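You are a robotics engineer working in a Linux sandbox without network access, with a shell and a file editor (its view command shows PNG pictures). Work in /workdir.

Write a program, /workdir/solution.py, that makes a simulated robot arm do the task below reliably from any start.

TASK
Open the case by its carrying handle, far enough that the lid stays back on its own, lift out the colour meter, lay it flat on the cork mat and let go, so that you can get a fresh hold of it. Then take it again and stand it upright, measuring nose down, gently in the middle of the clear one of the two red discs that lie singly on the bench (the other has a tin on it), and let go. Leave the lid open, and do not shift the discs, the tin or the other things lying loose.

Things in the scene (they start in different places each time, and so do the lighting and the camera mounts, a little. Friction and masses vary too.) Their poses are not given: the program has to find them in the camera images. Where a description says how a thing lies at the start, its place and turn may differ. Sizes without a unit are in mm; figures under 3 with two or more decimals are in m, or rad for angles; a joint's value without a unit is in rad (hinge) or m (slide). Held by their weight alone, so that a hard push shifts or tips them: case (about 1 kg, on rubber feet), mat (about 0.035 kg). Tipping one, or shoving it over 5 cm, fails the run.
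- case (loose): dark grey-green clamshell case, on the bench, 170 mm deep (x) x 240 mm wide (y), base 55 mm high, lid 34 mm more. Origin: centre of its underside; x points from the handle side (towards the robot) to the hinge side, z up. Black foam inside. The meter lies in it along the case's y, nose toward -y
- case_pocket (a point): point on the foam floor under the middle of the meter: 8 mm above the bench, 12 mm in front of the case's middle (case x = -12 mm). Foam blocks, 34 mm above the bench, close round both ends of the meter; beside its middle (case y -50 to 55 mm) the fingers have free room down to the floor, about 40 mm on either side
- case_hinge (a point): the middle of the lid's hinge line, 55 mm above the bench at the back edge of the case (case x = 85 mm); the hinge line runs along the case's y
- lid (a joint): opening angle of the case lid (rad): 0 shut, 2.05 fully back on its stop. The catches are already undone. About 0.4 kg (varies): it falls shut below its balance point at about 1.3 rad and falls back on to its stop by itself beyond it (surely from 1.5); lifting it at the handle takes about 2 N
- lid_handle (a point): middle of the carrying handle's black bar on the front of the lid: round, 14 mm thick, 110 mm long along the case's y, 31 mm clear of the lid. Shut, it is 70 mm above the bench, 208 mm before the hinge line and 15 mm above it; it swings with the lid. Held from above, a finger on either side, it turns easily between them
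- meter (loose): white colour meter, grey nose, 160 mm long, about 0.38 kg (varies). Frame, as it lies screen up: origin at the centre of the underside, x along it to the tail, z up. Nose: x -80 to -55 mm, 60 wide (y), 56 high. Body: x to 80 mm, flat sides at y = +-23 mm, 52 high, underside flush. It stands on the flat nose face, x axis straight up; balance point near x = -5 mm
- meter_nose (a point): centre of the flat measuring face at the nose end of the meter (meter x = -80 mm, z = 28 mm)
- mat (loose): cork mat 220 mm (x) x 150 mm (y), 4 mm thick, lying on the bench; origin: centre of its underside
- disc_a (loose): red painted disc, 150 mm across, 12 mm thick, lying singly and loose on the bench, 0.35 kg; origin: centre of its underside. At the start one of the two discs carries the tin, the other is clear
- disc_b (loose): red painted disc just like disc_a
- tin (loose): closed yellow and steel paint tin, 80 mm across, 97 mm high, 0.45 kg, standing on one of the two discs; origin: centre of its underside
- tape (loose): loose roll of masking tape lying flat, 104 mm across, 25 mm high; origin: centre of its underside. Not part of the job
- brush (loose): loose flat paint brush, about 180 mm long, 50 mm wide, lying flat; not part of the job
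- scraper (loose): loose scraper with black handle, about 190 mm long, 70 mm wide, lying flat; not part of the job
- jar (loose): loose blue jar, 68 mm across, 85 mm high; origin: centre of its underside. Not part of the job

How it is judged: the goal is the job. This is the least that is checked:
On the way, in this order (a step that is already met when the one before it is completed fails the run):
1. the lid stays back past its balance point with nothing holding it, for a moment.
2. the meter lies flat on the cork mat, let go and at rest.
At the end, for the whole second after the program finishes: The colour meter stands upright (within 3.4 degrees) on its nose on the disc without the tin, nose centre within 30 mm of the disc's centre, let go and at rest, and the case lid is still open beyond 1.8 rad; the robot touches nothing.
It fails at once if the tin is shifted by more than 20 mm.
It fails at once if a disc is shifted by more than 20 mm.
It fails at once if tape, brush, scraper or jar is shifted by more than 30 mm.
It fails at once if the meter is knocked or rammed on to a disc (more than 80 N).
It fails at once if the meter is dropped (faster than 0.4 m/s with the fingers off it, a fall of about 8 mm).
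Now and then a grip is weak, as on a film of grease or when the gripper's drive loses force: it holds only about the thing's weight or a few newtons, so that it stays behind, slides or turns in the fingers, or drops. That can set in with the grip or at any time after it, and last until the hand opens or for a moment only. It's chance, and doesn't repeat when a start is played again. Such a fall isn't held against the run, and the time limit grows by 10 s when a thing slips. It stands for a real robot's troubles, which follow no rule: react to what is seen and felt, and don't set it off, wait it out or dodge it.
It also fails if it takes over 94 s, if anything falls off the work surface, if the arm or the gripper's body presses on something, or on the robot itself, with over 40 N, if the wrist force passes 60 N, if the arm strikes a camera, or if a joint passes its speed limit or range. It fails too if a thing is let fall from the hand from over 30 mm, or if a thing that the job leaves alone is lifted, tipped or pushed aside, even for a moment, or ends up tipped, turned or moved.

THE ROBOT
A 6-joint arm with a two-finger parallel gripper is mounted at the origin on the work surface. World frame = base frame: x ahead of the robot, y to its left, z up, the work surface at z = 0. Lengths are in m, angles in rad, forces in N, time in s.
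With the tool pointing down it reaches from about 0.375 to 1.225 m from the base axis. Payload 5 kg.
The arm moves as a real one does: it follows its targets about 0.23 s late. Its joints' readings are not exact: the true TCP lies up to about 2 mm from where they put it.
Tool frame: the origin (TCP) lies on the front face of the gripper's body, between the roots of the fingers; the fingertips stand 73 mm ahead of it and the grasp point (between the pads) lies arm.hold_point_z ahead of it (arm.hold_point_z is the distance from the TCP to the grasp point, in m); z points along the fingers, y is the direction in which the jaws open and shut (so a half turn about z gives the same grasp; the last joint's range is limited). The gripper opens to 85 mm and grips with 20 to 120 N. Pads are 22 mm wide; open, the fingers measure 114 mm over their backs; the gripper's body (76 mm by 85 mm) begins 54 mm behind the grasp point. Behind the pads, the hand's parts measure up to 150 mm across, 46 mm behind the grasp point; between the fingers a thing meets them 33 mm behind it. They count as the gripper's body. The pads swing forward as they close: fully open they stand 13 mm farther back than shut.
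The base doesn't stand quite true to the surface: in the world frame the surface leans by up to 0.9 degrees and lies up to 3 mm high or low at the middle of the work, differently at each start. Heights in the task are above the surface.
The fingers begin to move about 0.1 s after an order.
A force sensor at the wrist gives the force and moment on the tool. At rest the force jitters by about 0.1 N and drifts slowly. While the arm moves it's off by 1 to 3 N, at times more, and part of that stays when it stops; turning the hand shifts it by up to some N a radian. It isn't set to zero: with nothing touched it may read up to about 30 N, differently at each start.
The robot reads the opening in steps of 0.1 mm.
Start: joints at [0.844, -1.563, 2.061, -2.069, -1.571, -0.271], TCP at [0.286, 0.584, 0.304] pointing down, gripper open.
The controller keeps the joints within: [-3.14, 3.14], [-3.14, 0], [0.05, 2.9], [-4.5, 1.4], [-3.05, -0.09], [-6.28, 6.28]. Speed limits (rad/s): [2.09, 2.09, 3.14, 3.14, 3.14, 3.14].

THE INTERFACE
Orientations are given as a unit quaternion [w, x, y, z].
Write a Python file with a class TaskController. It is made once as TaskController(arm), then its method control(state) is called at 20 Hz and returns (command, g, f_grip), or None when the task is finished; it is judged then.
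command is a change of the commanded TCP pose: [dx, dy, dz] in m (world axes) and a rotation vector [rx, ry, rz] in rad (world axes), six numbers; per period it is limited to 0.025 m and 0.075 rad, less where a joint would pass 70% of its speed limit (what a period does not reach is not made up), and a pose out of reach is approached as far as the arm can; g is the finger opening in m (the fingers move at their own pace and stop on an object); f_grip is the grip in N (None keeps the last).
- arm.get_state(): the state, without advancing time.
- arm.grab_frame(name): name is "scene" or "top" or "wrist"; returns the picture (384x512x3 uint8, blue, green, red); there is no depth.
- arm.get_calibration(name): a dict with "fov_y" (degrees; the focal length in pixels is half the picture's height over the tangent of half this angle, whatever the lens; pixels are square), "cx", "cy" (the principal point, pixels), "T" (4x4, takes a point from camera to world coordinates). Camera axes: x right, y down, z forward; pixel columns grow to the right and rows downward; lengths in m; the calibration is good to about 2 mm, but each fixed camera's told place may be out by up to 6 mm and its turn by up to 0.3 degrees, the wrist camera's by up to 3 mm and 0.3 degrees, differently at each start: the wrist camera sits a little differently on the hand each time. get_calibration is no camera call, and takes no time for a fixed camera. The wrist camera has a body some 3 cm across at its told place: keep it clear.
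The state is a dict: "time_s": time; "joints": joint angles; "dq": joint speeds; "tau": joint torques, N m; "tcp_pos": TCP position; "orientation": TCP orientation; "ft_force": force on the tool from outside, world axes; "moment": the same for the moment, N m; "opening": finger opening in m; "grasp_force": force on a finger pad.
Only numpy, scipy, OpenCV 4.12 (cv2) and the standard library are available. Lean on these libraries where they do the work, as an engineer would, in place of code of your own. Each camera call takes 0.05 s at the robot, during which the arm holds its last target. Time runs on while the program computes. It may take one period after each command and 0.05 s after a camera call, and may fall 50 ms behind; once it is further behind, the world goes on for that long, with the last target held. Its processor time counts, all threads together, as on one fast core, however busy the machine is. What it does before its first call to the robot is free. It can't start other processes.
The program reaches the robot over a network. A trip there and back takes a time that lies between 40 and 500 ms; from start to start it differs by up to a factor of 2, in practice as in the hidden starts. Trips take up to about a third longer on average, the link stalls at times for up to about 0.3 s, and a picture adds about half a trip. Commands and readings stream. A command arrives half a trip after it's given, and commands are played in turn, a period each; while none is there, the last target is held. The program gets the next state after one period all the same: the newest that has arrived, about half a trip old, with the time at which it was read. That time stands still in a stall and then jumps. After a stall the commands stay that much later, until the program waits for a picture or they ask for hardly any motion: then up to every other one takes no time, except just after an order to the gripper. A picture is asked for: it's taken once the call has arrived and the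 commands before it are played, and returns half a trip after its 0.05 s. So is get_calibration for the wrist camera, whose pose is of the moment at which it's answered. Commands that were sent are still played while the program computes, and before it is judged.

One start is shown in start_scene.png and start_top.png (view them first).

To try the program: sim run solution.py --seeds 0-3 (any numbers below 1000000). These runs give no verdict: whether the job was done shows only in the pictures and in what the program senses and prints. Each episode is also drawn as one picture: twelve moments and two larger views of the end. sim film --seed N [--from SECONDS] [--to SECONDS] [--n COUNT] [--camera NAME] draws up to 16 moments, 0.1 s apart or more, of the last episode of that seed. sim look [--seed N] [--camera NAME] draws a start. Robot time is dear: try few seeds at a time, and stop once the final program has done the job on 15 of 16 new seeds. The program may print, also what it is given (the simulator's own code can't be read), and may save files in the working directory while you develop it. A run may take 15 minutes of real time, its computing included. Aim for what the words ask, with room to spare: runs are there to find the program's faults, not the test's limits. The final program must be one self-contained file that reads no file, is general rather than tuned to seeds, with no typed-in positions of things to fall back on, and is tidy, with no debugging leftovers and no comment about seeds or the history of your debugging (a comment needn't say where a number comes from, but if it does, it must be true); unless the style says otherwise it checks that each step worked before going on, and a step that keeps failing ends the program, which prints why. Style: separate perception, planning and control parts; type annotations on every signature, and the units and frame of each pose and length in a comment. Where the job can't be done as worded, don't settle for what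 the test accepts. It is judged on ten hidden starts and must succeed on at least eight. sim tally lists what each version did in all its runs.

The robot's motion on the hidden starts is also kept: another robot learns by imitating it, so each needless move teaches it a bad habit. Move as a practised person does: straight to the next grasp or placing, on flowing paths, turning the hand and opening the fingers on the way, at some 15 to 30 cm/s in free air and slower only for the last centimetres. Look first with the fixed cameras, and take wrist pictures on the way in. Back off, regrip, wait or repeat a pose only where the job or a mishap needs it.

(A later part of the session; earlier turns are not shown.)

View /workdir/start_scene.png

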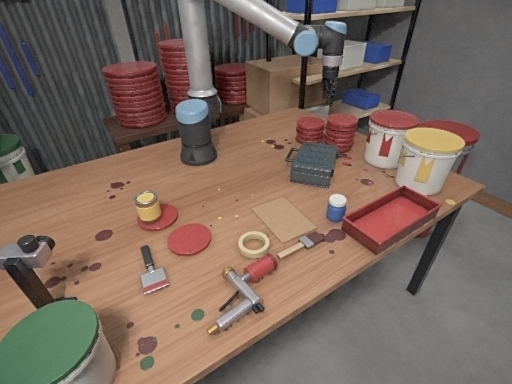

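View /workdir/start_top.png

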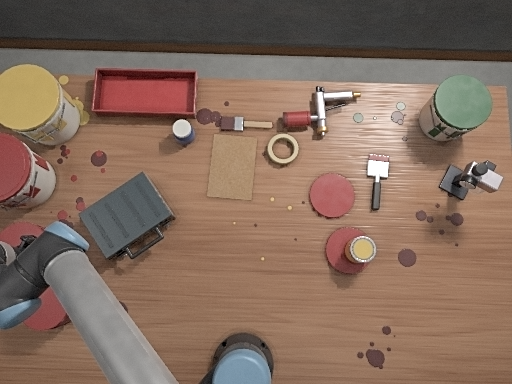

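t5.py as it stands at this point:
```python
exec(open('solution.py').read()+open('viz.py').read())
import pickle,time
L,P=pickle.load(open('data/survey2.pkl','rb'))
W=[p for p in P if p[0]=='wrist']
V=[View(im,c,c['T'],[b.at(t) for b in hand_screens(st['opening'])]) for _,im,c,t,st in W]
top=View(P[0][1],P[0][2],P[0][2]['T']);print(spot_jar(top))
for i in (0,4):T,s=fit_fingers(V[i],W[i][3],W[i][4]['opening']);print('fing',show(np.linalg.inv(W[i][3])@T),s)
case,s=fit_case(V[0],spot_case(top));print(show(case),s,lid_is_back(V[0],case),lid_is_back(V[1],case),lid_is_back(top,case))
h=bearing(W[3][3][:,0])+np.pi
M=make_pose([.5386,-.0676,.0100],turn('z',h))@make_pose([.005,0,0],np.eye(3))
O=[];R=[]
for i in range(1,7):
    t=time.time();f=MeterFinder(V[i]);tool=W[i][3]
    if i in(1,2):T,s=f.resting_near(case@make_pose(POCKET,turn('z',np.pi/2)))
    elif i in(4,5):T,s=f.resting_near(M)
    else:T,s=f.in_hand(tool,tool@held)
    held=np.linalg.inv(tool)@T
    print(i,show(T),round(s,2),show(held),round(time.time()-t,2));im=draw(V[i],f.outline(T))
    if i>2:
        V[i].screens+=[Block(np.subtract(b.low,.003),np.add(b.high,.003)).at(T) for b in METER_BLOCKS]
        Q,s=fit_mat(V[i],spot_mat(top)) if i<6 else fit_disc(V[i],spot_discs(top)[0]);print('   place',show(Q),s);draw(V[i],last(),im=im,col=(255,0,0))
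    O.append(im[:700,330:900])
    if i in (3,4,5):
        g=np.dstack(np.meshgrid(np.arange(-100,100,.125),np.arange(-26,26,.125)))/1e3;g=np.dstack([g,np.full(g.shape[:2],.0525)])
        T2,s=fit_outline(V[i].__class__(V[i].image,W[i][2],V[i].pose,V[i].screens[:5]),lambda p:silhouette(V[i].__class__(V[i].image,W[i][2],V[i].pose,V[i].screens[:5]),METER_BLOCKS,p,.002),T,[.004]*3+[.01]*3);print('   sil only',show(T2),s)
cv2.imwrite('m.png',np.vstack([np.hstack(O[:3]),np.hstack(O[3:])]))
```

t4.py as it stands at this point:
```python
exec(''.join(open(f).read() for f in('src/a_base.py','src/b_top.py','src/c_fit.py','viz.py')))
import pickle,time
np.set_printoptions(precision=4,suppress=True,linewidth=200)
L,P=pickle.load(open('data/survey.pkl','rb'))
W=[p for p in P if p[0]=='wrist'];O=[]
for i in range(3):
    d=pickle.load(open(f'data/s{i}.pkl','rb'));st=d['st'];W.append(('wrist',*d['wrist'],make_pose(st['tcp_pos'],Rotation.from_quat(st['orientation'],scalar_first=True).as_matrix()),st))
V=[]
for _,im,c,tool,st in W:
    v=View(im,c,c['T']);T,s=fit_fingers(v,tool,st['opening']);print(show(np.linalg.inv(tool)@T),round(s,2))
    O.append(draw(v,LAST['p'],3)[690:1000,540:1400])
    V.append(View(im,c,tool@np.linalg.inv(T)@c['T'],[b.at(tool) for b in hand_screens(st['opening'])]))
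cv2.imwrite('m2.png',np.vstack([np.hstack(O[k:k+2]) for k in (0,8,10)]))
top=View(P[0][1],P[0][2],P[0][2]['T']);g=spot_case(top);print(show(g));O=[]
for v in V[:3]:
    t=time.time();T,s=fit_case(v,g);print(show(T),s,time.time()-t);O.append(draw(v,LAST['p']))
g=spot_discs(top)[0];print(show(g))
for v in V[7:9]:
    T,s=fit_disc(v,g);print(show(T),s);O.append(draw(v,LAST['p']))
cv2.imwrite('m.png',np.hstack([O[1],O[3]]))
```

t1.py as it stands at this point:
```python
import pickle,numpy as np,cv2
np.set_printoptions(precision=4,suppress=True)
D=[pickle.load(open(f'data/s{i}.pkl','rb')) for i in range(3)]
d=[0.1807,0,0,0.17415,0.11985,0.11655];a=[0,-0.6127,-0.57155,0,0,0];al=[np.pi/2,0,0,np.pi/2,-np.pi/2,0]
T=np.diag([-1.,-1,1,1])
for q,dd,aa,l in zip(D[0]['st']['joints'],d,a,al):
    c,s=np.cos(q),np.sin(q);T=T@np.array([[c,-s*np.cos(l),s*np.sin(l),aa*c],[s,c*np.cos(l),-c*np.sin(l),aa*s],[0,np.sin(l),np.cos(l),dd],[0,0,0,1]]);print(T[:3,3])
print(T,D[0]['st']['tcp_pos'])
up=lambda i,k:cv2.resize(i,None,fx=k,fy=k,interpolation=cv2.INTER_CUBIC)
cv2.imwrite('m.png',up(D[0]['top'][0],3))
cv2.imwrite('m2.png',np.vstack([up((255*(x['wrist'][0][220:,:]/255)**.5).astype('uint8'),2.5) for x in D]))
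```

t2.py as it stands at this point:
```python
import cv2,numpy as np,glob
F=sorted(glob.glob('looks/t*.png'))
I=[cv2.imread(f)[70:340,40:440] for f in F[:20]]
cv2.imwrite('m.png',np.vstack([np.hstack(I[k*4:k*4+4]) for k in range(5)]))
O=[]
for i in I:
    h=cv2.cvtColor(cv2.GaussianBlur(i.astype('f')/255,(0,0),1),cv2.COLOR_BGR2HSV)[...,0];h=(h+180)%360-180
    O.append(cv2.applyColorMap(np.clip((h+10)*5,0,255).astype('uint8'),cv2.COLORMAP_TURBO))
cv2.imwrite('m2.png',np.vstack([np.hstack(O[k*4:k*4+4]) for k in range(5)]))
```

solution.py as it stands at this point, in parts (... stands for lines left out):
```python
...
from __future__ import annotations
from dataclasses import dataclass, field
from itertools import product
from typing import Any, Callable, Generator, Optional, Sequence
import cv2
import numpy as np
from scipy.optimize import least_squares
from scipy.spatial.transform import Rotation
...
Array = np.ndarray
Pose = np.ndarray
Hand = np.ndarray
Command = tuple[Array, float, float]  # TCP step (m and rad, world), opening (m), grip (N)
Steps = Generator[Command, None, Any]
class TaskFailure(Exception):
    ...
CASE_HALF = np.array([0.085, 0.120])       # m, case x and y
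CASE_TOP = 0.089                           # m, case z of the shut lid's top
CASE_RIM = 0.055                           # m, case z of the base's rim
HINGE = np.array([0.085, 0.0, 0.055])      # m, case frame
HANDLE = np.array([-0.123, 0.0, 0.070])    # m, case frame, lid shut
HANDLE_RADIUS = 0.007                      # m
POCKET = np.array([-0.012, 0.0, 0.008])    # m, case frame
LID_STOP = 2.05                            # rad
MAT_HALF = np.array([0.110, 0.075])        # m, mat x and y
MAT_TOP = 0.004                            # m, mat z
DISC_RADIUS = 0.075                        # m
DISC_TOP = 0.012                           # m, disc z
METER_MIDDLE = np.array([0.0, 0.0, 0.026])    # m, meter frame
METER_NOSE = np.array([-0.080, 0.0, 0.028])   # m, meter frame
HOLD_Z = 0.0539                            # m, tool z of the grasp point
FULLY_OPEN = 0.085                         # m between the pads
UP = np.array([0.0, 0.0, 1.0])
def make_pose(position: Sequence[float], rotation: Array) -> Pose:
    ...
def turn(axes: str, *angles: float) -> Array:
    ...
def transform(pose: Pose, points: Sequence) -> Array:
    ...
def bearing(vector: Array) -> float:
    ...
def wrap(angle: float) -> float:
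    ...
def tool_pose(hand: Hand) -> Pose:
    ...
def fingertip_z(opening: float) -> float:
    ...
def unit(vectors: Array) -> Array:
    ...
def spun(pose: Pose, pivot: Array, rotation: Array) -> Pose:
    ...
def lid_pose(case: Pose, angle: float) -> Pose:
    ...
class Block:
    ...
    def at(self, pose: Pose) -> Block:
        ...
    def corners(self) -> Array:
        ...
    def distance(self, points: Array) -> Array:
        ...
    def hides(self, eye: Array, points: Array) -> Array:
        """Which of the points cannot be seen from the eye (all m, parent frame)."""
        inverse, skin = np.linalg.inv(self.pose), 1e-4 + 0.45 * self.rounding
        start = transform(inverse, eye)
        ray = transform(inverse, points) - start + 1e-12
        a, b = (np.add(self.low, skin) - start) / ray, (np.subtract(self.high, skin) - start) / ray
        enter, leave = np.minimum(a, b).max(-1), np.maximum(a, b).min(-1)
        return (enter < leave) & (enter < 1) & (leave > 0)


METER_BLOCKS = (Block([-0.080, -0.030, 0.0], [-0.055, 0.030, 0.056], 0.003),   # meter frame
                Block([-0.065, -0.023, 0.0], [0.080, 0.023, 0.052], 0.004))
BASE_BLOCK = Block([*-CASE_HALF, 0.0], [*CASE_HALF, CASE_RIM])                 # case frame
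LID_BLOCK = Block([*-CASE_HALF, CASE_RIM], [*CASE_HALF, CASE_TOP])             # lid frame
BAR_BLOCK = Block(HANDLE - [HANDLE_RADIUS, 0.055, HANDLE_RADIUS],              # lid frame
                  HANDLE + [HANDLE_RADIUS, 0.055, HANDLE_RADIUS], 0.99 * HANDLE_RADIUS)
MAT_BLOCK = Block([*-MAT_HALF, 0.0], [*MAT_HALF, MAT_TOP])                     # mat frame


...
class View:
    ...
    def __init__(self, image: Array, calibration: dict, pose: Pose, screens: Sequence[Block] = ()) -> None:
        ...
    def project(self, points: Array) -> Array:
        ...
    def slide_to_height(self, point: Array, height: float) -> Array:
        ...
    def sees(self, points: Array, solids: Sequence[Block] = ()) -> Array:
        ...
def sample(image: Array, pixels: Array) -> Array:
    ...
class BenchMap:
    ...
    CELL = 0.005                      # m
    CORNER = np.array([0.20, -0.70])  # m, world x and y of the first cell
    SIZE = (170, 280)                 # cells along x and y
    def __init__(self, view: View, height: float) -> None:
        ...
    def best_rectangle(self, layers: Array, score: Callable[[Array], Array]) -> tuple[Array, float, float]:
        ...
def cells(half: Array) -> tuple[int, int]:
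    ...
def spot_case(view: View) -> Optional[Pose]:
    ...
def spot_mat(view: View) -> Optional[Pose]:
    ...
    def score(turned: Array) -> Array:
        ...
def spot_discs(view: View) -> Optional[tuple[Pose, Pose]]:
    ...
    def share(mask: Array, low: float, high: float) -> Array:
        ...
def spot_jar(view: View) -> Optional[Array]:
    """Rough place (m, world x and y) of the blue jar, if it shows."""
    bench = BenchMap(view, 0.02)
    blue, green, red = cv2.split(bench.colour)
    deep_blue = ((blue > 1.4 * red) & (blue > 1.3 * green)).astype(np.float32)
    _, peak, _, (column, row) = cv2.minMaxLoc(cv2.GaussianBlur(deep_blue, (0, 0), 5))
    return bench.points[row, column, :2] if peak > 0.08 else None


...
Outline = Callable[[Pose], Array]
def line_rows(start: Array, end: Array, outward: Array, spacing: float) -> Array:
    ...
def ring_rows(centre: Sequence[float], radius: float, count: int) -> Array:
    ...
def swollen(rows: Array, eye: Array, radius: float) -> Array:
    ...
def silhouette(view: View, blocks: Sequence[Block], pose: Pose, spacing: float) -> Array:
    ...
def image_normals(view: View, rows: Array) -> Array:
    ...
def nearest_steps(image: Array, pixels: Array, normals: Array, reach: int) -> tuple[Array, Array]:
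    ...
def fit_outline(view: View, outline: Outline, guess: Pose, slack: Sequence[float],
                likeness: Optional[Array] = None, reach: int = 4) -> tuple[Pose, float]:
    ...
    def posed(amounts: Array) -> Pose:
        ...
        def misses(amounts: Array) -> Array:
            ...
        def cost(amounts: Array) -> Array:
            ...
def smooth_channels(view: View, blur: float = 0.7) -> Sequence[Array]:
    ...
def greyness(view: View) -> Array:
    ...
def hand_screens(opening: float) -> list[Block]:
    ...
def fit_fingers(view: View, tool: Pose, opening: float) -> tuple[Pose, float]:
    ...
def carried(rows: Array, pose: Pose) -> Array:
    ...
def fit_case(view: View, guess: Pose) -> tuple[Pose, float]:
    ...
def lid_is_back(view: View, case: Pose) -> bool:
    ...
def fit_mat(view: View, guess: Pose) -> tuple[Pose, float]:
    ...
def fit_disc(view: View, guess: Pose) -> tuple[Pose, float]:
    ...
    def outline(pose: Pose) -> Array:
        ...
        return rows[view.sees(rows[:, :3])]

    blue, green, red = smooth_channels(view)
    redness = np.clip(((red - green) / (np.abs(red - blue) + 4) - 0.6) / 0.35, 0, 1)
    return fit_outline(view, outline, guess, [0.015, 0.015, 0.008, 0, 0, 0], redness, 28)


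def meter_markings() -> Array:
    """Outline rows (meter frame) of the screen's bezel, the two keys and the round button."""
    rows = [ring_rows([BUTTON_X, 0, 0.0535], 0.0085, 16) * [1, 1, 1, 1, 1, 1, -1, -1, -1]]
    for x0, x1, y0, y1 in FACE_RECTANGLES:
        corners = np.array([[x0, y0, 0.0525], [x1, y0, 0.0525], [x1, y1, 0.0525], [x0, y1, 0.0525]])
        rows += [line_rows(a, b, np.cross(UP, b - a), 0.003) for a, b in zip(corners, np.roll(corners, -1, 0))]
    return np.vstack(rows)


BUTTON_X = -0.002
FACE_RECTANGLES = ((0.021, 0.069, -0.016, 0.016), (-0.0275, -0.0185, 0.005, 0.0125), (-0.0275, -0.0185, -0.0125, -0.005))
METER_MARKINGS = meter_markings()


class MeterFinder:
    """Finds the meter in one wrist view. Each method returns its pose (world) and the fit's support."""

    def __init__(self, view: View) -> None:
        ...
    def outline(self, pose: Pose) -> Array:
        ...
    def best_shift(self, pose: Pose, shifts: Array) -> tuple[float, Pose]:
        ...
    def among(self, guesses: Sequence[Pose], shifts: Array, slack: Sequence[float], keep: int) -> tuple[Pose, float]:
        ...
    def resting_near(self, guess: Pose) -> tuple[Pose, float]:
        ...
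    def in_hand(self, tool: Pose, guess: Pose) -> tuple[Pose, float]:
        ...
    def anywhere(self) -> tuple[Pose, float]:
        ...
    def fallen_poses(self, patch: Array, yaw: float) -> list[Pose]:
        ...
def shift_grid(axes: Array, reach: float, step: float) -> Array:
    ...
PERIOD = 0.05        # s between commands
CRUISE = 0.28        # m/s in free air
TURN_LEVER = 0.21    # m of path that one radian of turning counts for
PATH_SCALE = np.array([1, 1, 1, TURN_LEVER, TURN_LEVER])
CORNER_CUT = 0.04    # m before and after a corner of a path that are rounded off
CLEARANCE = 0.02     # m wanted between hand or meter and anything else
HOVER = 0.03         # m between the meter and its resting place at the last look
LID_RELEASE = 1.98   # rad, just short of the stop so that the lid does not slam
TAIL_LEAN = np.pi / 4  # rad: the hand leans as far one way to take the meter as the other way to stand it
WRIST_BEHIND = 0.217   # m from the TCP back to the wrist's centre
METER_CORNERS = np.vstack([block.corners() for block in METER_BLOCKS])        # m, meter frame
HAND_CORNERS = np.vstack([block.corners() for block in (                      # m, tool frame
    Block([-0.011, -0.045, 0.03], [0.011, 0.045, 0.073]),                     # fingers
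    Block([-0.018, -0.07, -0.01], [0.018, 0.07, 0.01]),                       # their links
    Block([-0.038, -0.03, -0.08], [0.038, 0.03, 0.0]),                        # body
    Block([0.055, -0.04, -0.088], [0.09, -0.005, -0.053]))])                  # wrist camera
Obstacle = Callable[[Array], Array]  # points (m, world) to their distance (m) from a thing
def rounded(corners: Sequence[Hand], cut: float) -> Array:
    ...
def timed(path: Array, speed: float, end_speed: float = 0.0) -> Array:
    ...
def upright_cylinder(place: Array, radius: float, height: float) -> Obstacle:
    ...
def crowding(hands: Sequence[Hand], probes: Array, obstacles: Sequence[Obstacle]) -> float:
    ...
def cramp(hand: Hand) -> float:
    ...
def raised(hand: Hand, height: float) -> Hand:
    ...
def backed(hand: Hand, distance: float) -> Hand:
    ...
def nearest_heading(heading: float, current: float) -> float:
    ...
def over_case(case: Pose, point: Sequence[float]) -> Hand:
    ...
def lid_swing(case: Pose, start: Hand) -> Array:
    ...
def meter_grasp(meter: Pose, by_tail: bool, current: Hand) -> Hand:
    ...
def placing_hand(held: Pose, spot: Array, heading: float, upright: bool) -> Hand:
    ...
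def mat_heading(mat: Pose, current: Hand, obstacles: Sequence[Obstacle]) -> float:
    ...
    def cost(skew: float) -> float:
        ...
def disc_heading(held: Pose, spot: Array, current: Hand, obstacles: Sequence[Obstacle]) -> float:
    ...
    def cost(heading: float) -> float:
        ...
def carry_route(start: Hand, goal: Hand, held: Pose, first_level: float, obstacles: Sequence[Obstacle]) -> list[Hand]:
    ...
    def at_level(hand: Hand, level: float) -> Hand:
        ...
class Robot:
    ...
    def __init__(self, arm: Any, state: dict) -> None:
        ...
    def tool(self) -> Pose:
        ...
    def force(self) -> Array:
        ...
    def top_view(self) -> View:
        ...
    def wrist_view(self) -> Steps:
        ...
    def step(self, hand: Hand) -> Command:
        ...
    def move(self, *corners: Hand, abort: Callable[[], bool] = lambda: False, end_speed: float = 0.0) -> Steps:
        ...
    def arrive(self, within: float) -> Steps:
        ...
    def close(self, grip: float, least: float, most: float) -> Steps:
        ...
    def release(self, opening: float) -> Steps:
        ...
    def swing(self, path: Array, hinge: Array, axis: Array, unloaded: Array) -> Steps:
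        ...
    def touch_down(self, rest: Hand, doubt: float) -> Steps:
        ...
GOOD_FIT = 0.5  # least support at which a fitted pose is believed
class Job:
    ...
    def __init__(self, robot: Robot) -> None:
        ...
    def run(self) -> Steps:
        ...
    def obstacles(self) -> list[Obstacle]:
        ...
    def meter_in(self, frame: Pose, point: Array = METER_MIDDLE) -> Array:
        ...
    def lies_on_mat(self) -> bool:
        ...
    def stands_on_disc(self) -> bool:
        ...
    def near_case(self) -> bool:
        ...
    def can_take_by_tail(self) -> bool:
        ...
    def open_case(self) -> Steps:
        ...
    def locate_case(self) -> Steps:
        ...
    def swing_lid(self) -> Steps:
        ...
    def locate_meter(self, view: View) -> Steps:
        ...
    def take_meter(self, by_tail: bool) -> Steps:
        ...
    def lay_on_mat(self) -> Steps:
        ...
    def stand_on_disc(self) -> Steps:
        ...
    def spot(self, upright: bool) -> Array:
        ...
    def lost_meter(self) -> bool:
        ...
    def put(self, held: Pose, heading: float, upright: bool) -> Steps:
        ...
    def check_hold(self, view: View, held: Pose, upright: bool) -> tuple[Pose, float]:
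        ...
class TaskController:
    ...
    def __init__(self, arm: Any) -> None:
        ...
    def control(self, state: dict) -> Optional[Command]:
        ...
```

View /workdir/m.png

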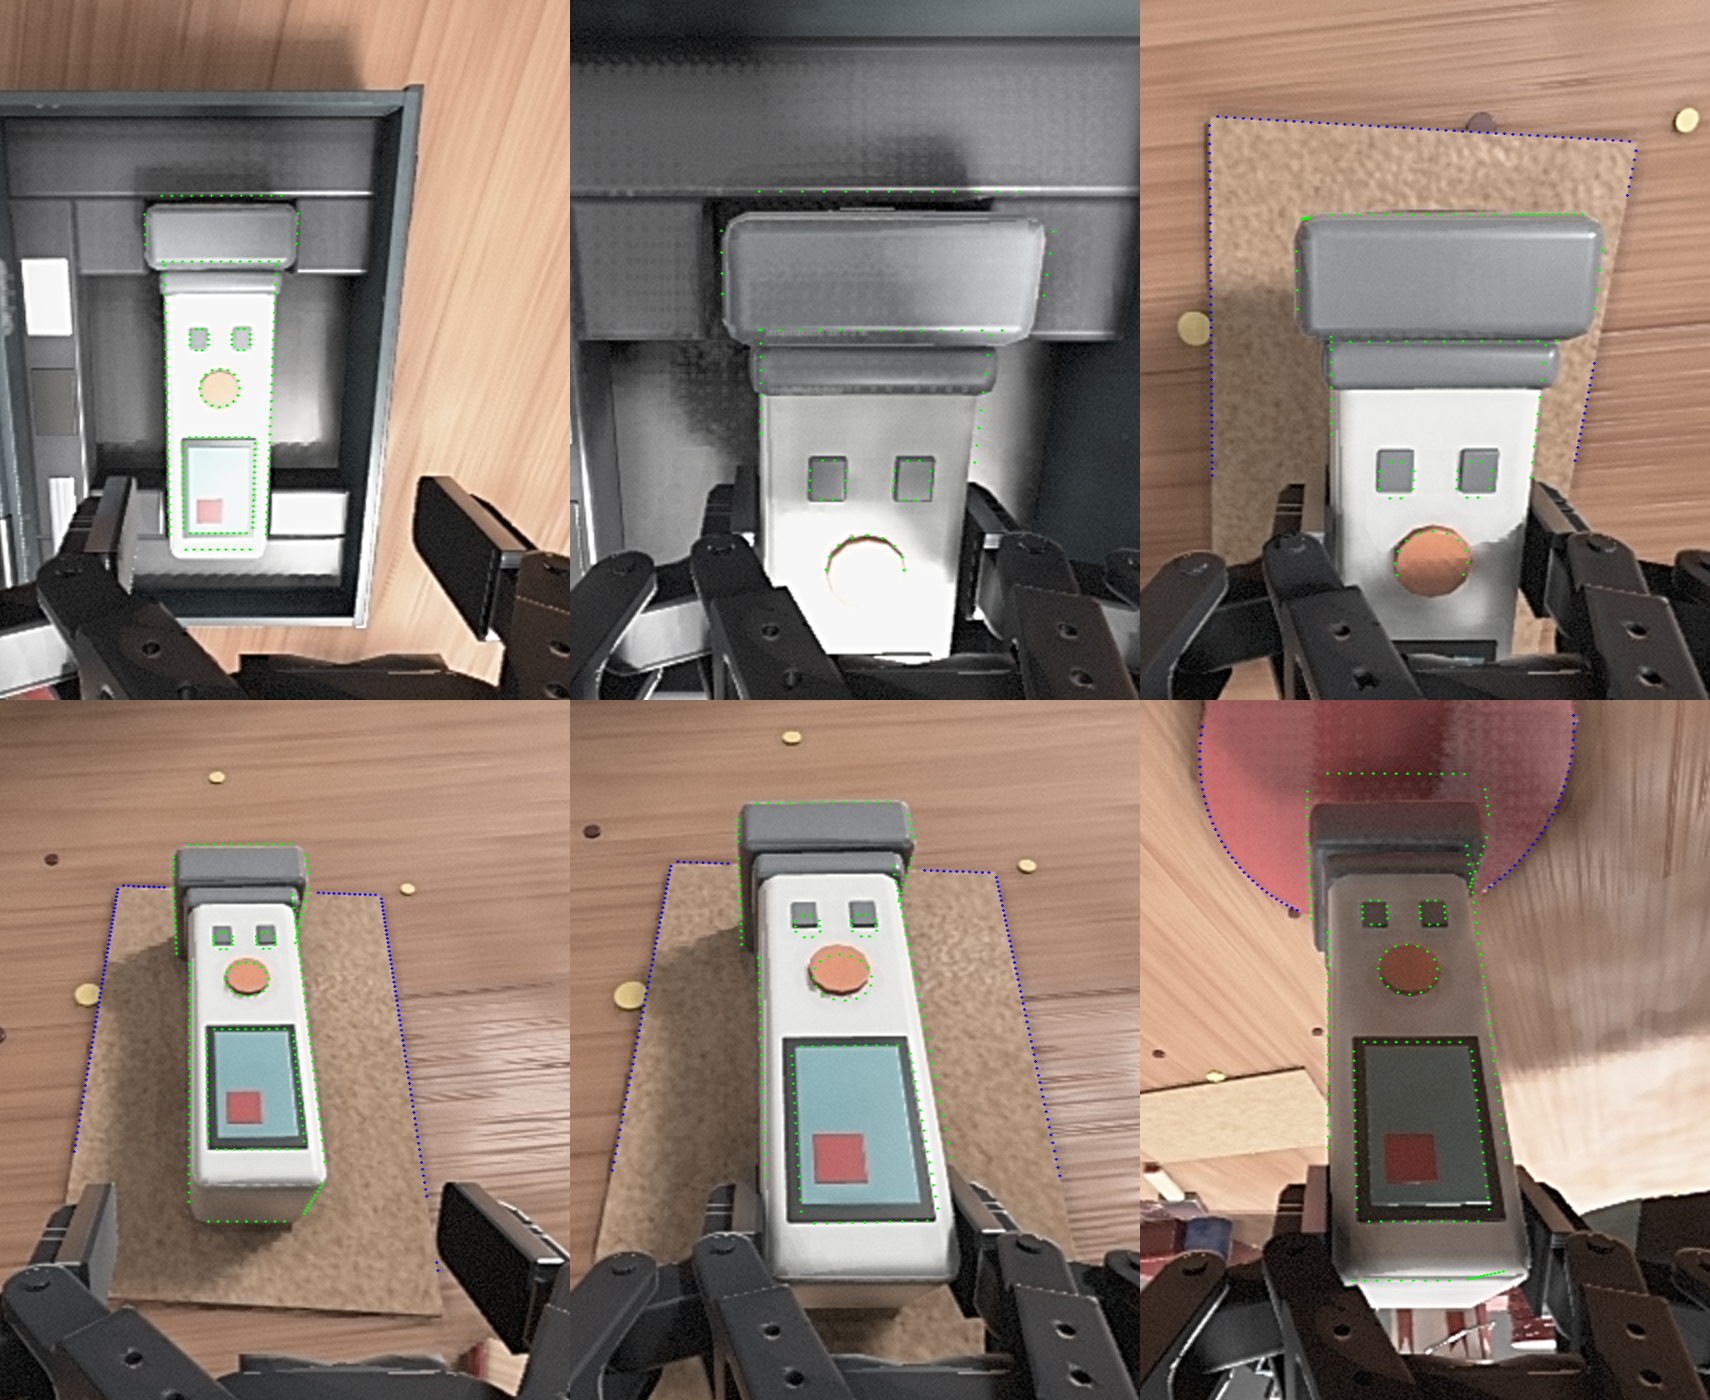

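```bash
cd /workdir; cat > t6.py <<'E'
exec(open('solution.py').read()+open('viz.py').read())
import pickle
L,P=pickle.load(open('data/survey2.pkl','rb'))
W=[p for p in P if p[0]=='wrist']
V={}
for i in (3,4,5):
    _,im,c,t,st=W[i];T=c['T'].copy();T[:3,3]-=.001*t[:3,1]
    if i==3:T[2,3]-=.0469
    V[i]=View(im,c,T)
M=make_pose([.5440,-.0675,.0054],turn('z',np.radians(-5)))
O=[]
for i,v in V.items():
    print(transform(np.linalg.inv(M),v.eye))
    g=np.dstack(np.meshgrid(np.arange(-90,90,.125),np.arange(-35,35,.125)))/1e3;g=np.dstack([g,np.full(g.shape[:2],.0525)])
    o=cv2.remap(v.image,v.project(transform(M,g)).astype('f'),None,cv2.INTER_CUBIC)
    for x in range(-90,90,10):cv2.line(o,((x+90)*8,0),((x+90)*8,25),(0,255,0));cv2.putText(o,f'{x}',((x+90)*8+2,14),0,.4,(0,255,0))
    r=transform(np.linalg.inv(M),silhouette(v,METER_BLOCKS,M,.003)[:,:3]);e=transform(np.linalg.inv(M),v.eye)
    for p in e+(r-e)*((.0525-e[2])/(r[:,2:]-e[2])):cv2.circle(o,(int((p[0]*1e3+90)*8),int((p[1]*1e3+35)*8)),2,(0,255,0),-1)
    O.append(o)
cv2.imwrite('m.png',np.vstack(O))
print(P[0][1][132:142,180:186].reshape(-1,3)[::6])
E
python3 t6.py
```

View /workdir/m.png

```text
[-0.0777 -0.0233  0.1616]
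[ 0.1361 -0.0234  0.2235]
[ 0.0996 -0.0235  0.1758]
[[217 217 219]
 [229 227 227]
 [220 212 210]
 [200 183 178]
 [125 100  92]
 [116  85  76]
 [125  92  86]
 [132 103 102]
 [128 106 110]
 [105  92 104]]
```

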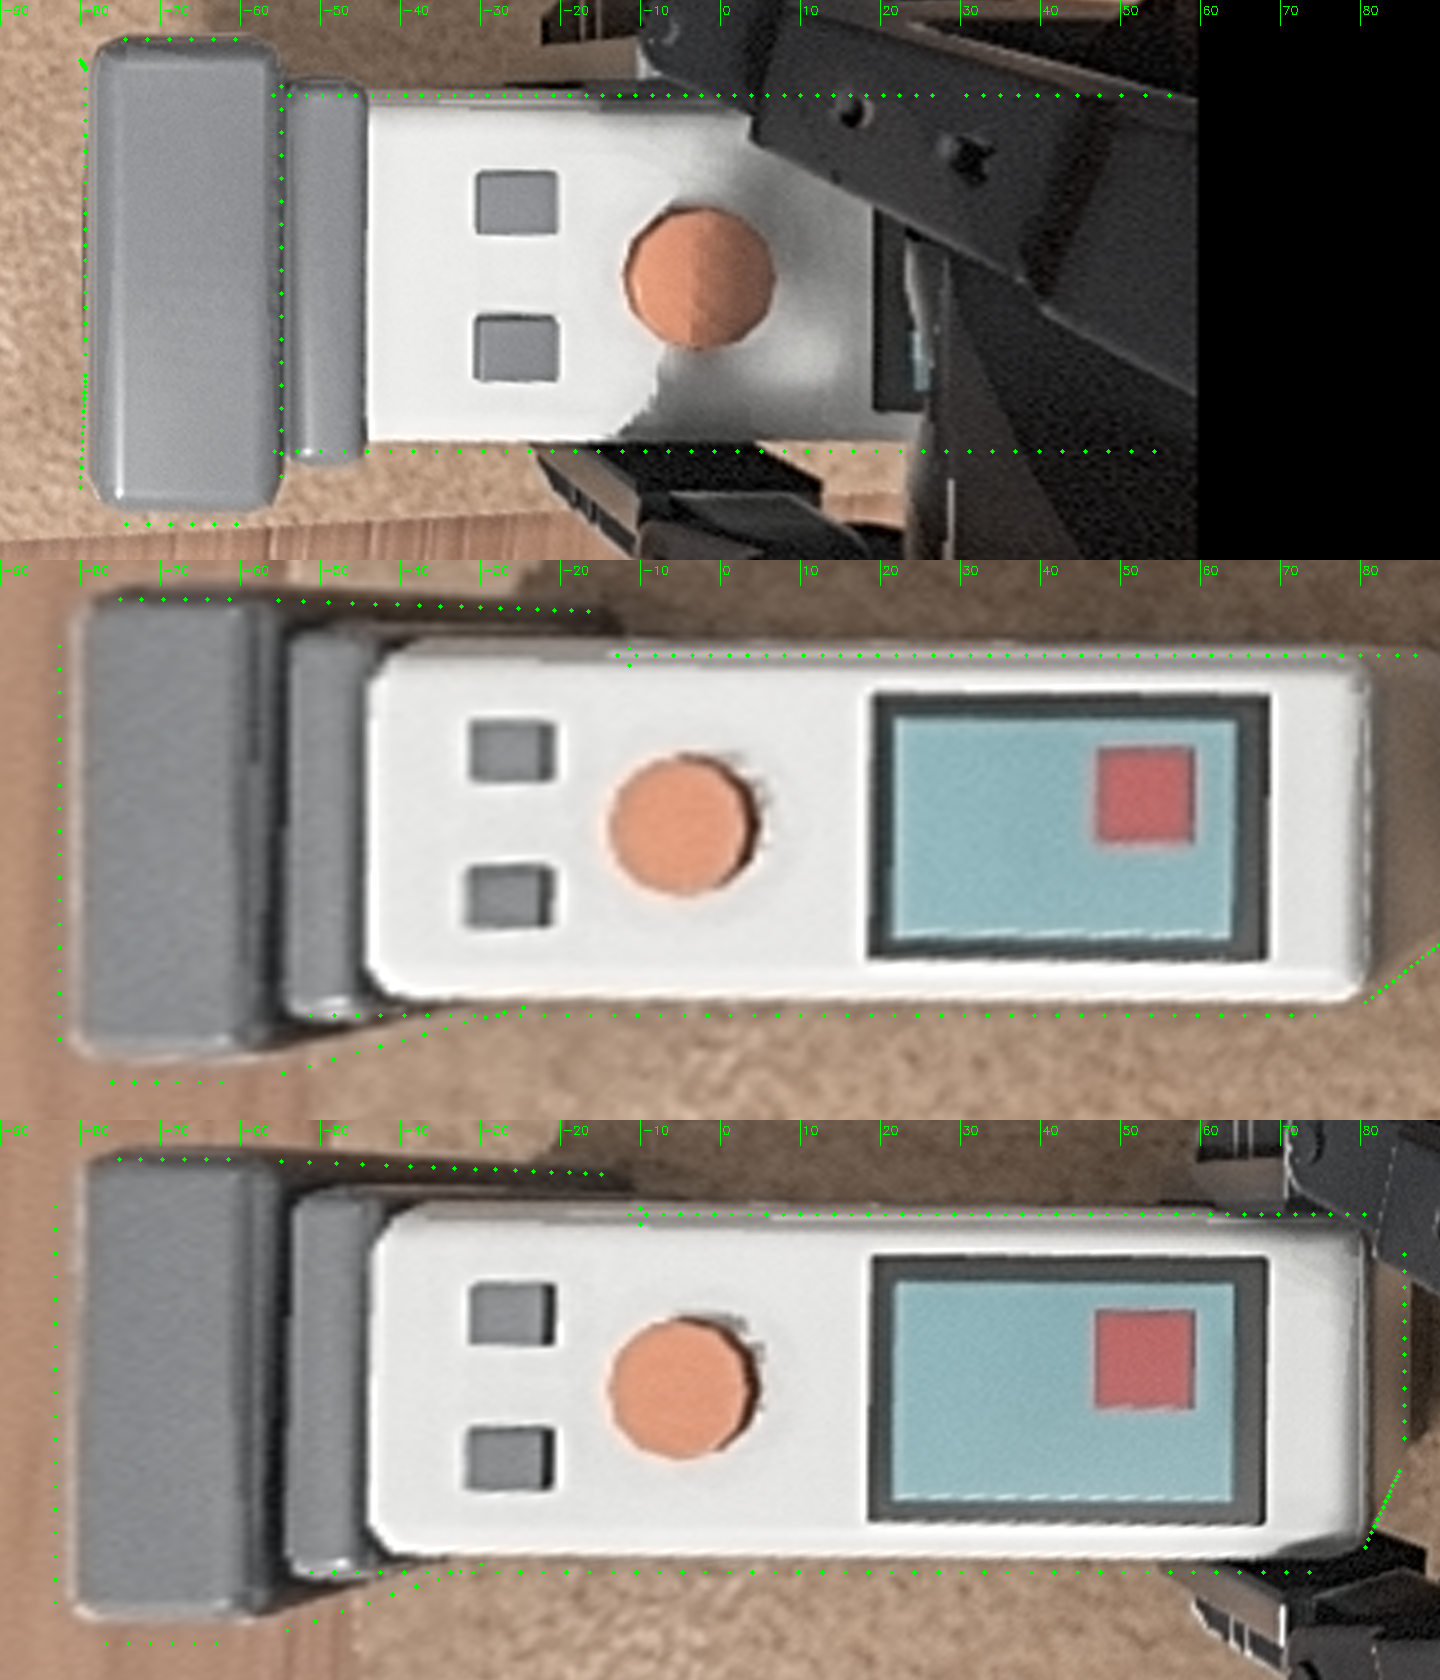

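```bash
cd /workdir; python3 - <<'E'
s=open('solution.py').read()
a=s.index('def meter_markings');b=s.index('METER_MARKINGS =')
s=s[:a]+'''def meter_markings() -> Array:
    """Outline rows (meter frame) of what is on the meter's top face, as measured in wrist pictures."""
    rows = [ring_rows([-0.004, 0, 0.0535], 0.009, 16) * [1, 1, 1, 1, 1, 1, -1, -1, -1]]  # button
    for x0, x1, y0, y1 in ((0.019, 0.0687, -0.0166, 0.0166), (0.022, 0.0645, -0.0135, 0.0135),  # bezel, screen
                           (-0.031, -0.021, 0.005, 0.013), (-0.031, -0.021, -0.013, -0.005)):   # keys
        corners = np.array([[x0, y0, 0.0525], [x1, y0, 0.0525], [x1, y1, 0.0525], [x0, y1, 0.0525]])
        rows += [line_rows(a, b, np.cross(UP, b - a), 0.003) for a, b in zip(corners, np.roll(corners, -1, 0))]
    return np.vstack(rows)


'''+s[b:]
a=s.index('METER_BLOCKS =');b=s.index('BASE_BLOCK =')
s=s[:a]+'''METER_BLOCKS = (Block([-0.080, -0.030, 0.0], [-0.055, 0.030, 0.056], 0.005),   # meter frame: nose,
                Block([-0.060, -0.0245, 0.0], [-0.044, 0.0245, 0.053], 0.004),  # collar
                Block([-0.050, -0.023, 0.0], [0.080, 0.023, 0.052], 0.005))    # and body
'''+s[b:]
s=s.replace("(blue > 1.4 * red) & (blue > 1.3 * green)","(blue > 1.25 * red) & (blue > 1.25 * green)")
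open('solution.py','w').write(s)
E
sed -i 's/,.0100\]/,.0054]/' t5.py; python3 t5.py
cat > t7.py <<'E'
exec(open('solution.py').read()+open('viz.py').read())
import pickle,glob
L,P=pickle.load(open('data/survey.pkl','rb'))
W=[p for p in P if p[0]=='wrist']
for i in range(3):
    d=pickle.load(open(f'data/s{i}.pkl','rb'));st=d['st'];W.append(('wrist',*d['wrist'],make_pose(st['tcp_pos'],Rotation.from_quat(st['orientation'],scalar_first=True).as_matrix()),st))
O=[]
for _,im,c,tool,st in W:
    v=View(im,c,c['T']);T,s=fit_fingers(v,tool,st['opening']);print(show(np.linalg.inv(tool)@T),round(s,2))
    O.append(draw(v,LAST['o'](tool),3,(0,0,255),draw(v,last(),3))[690:1000,540:1400])
cv2.imwrite('m2.png',np.vstack([np.hstack(O[k:k+2]) for k in (0,8,10)]))
c=P[0][2];print([ (lambda j:None if j is None else j.round(2).tolist())(spot_jar(View(cv2.imread(f),c,c['T']))) for f in sorted(glob.glob('looks/t*.png'))])
E
python3 t7.py
```

View /workdir/m2.png

```text
[0.75  0.225]
fing [ 2.2 -1.6 -5.8 -0.   0.   0. ] 0.6964285714285714
fing [ 2.1 -2.2 -7.9 -0.   0.  -0. ] 0.6607142857142857
[512.5 360.3   5.4   0.    0.1  11.6] 0.8272727272727273 False True False
1 [510.4 361.   12.    0.1  -0.3 102. ] 0.88 [  -1.3   -9.7  207.7 -179.9    0.3  179.6] 0.09
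2 [501.5 358.3  12.7  -0.4   0.8 102. ] 0.68 [ -5.2   1.1  87.6 179.8  -0.8 179.7] 0.08
3 [543.2 -67.3  50.9  -0.3   1.8  -4.6] 0.75 [ -4.7   0.6  93.4 179.7  -1.7 179.6] 0.05
   place [545.6 -63.7   1.5   0.   -0.   -8.1] 0.991304347826087
   sil only [543.  -67.4  50.4  -0.5   2.   -4.7] 0.7078651685393258
4 [543.7 -68.1   5.7   0.2   0.1  -4.8] 0.9 [  11.6    0.1  183.4 -180.    44.5  179.7] 0.08
   place [543.7 -63.6   1.2   0.1   0.1  -8. ] 0.948905109489051
   sil only [543.7 -68.    5.7   0.4   0.1  -4.9] 0.8367346938775511
5 [544.4 -67.7   5.1   0.4  -0.7  -4.7] 0.9 [  18.1    0.6  124.5 -180.    45.7  179.5] 0.08
   place [544.2 -63.5   1.    0.2   0.   -8. ] 0.9333333333333333
   sil only [544.  -67.5   4.6   0.8  -0.7  -4.9] 0.8294930875576036
6 [ 300.3 -286.9  128.4 -172.5  -88.8 -122.5] 0.75 [ 19.5   0.  124.2 179.5  46.3 179.7] 0.03
   place [ 288.2 -315.1    0.1    0.     0.     0. ] 0.890625
[ 1.8 -1.5 -5.8 -0.   0.   0. ] 0.73
[ 2.  -1.5 -6.   0.   0.  -0. ] 0.73
[ 2.1 -1.6 -5.8 -0.   0.  -0. ] 0.73
[-1.   0.7 -1.3 -0.   0.   0. ] 0.96
[-0.9  0.4 -1.9 -0.   0.   0. ] 0.89
[-1.3  0.7 -1.5 -0.   0.   0. ] 0.95
[ 2.7 -2.2 -7.2  0.   0.  -0. ] 0.64
[-1.1  0.7 -1.6  0.   0.  -0. ] 1.0
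[-1.1  0.7 -1.4  0.   0.   0. ] 1.0
[-1.1  0.6 -1.5  0.   0.   0. ] 1.0
[-0.8 -2.4 -1.4 -0.   0.   0. ] 1.0
[-2.   0.1 -0.8  0.   0.   0. ] 1.0
[None, [0.74, 0.24], None, [0.74, 0.22], [0.76, 0.18], None, None, [0.72, 0.32], None, [0.71, 0.2], None, [0.68, 0.25], None, [0.72, 0.28], None, None, None, [0.83, 0.09], None, [0.71, 0.22], [0.72, 0.18], None, None, None, None, None, None, None, [0.72, 0.23], [0.7, 0.14], None, [0.73, 0.22], None, None, None, None, [0.76, 0.23], None, None, None]
```

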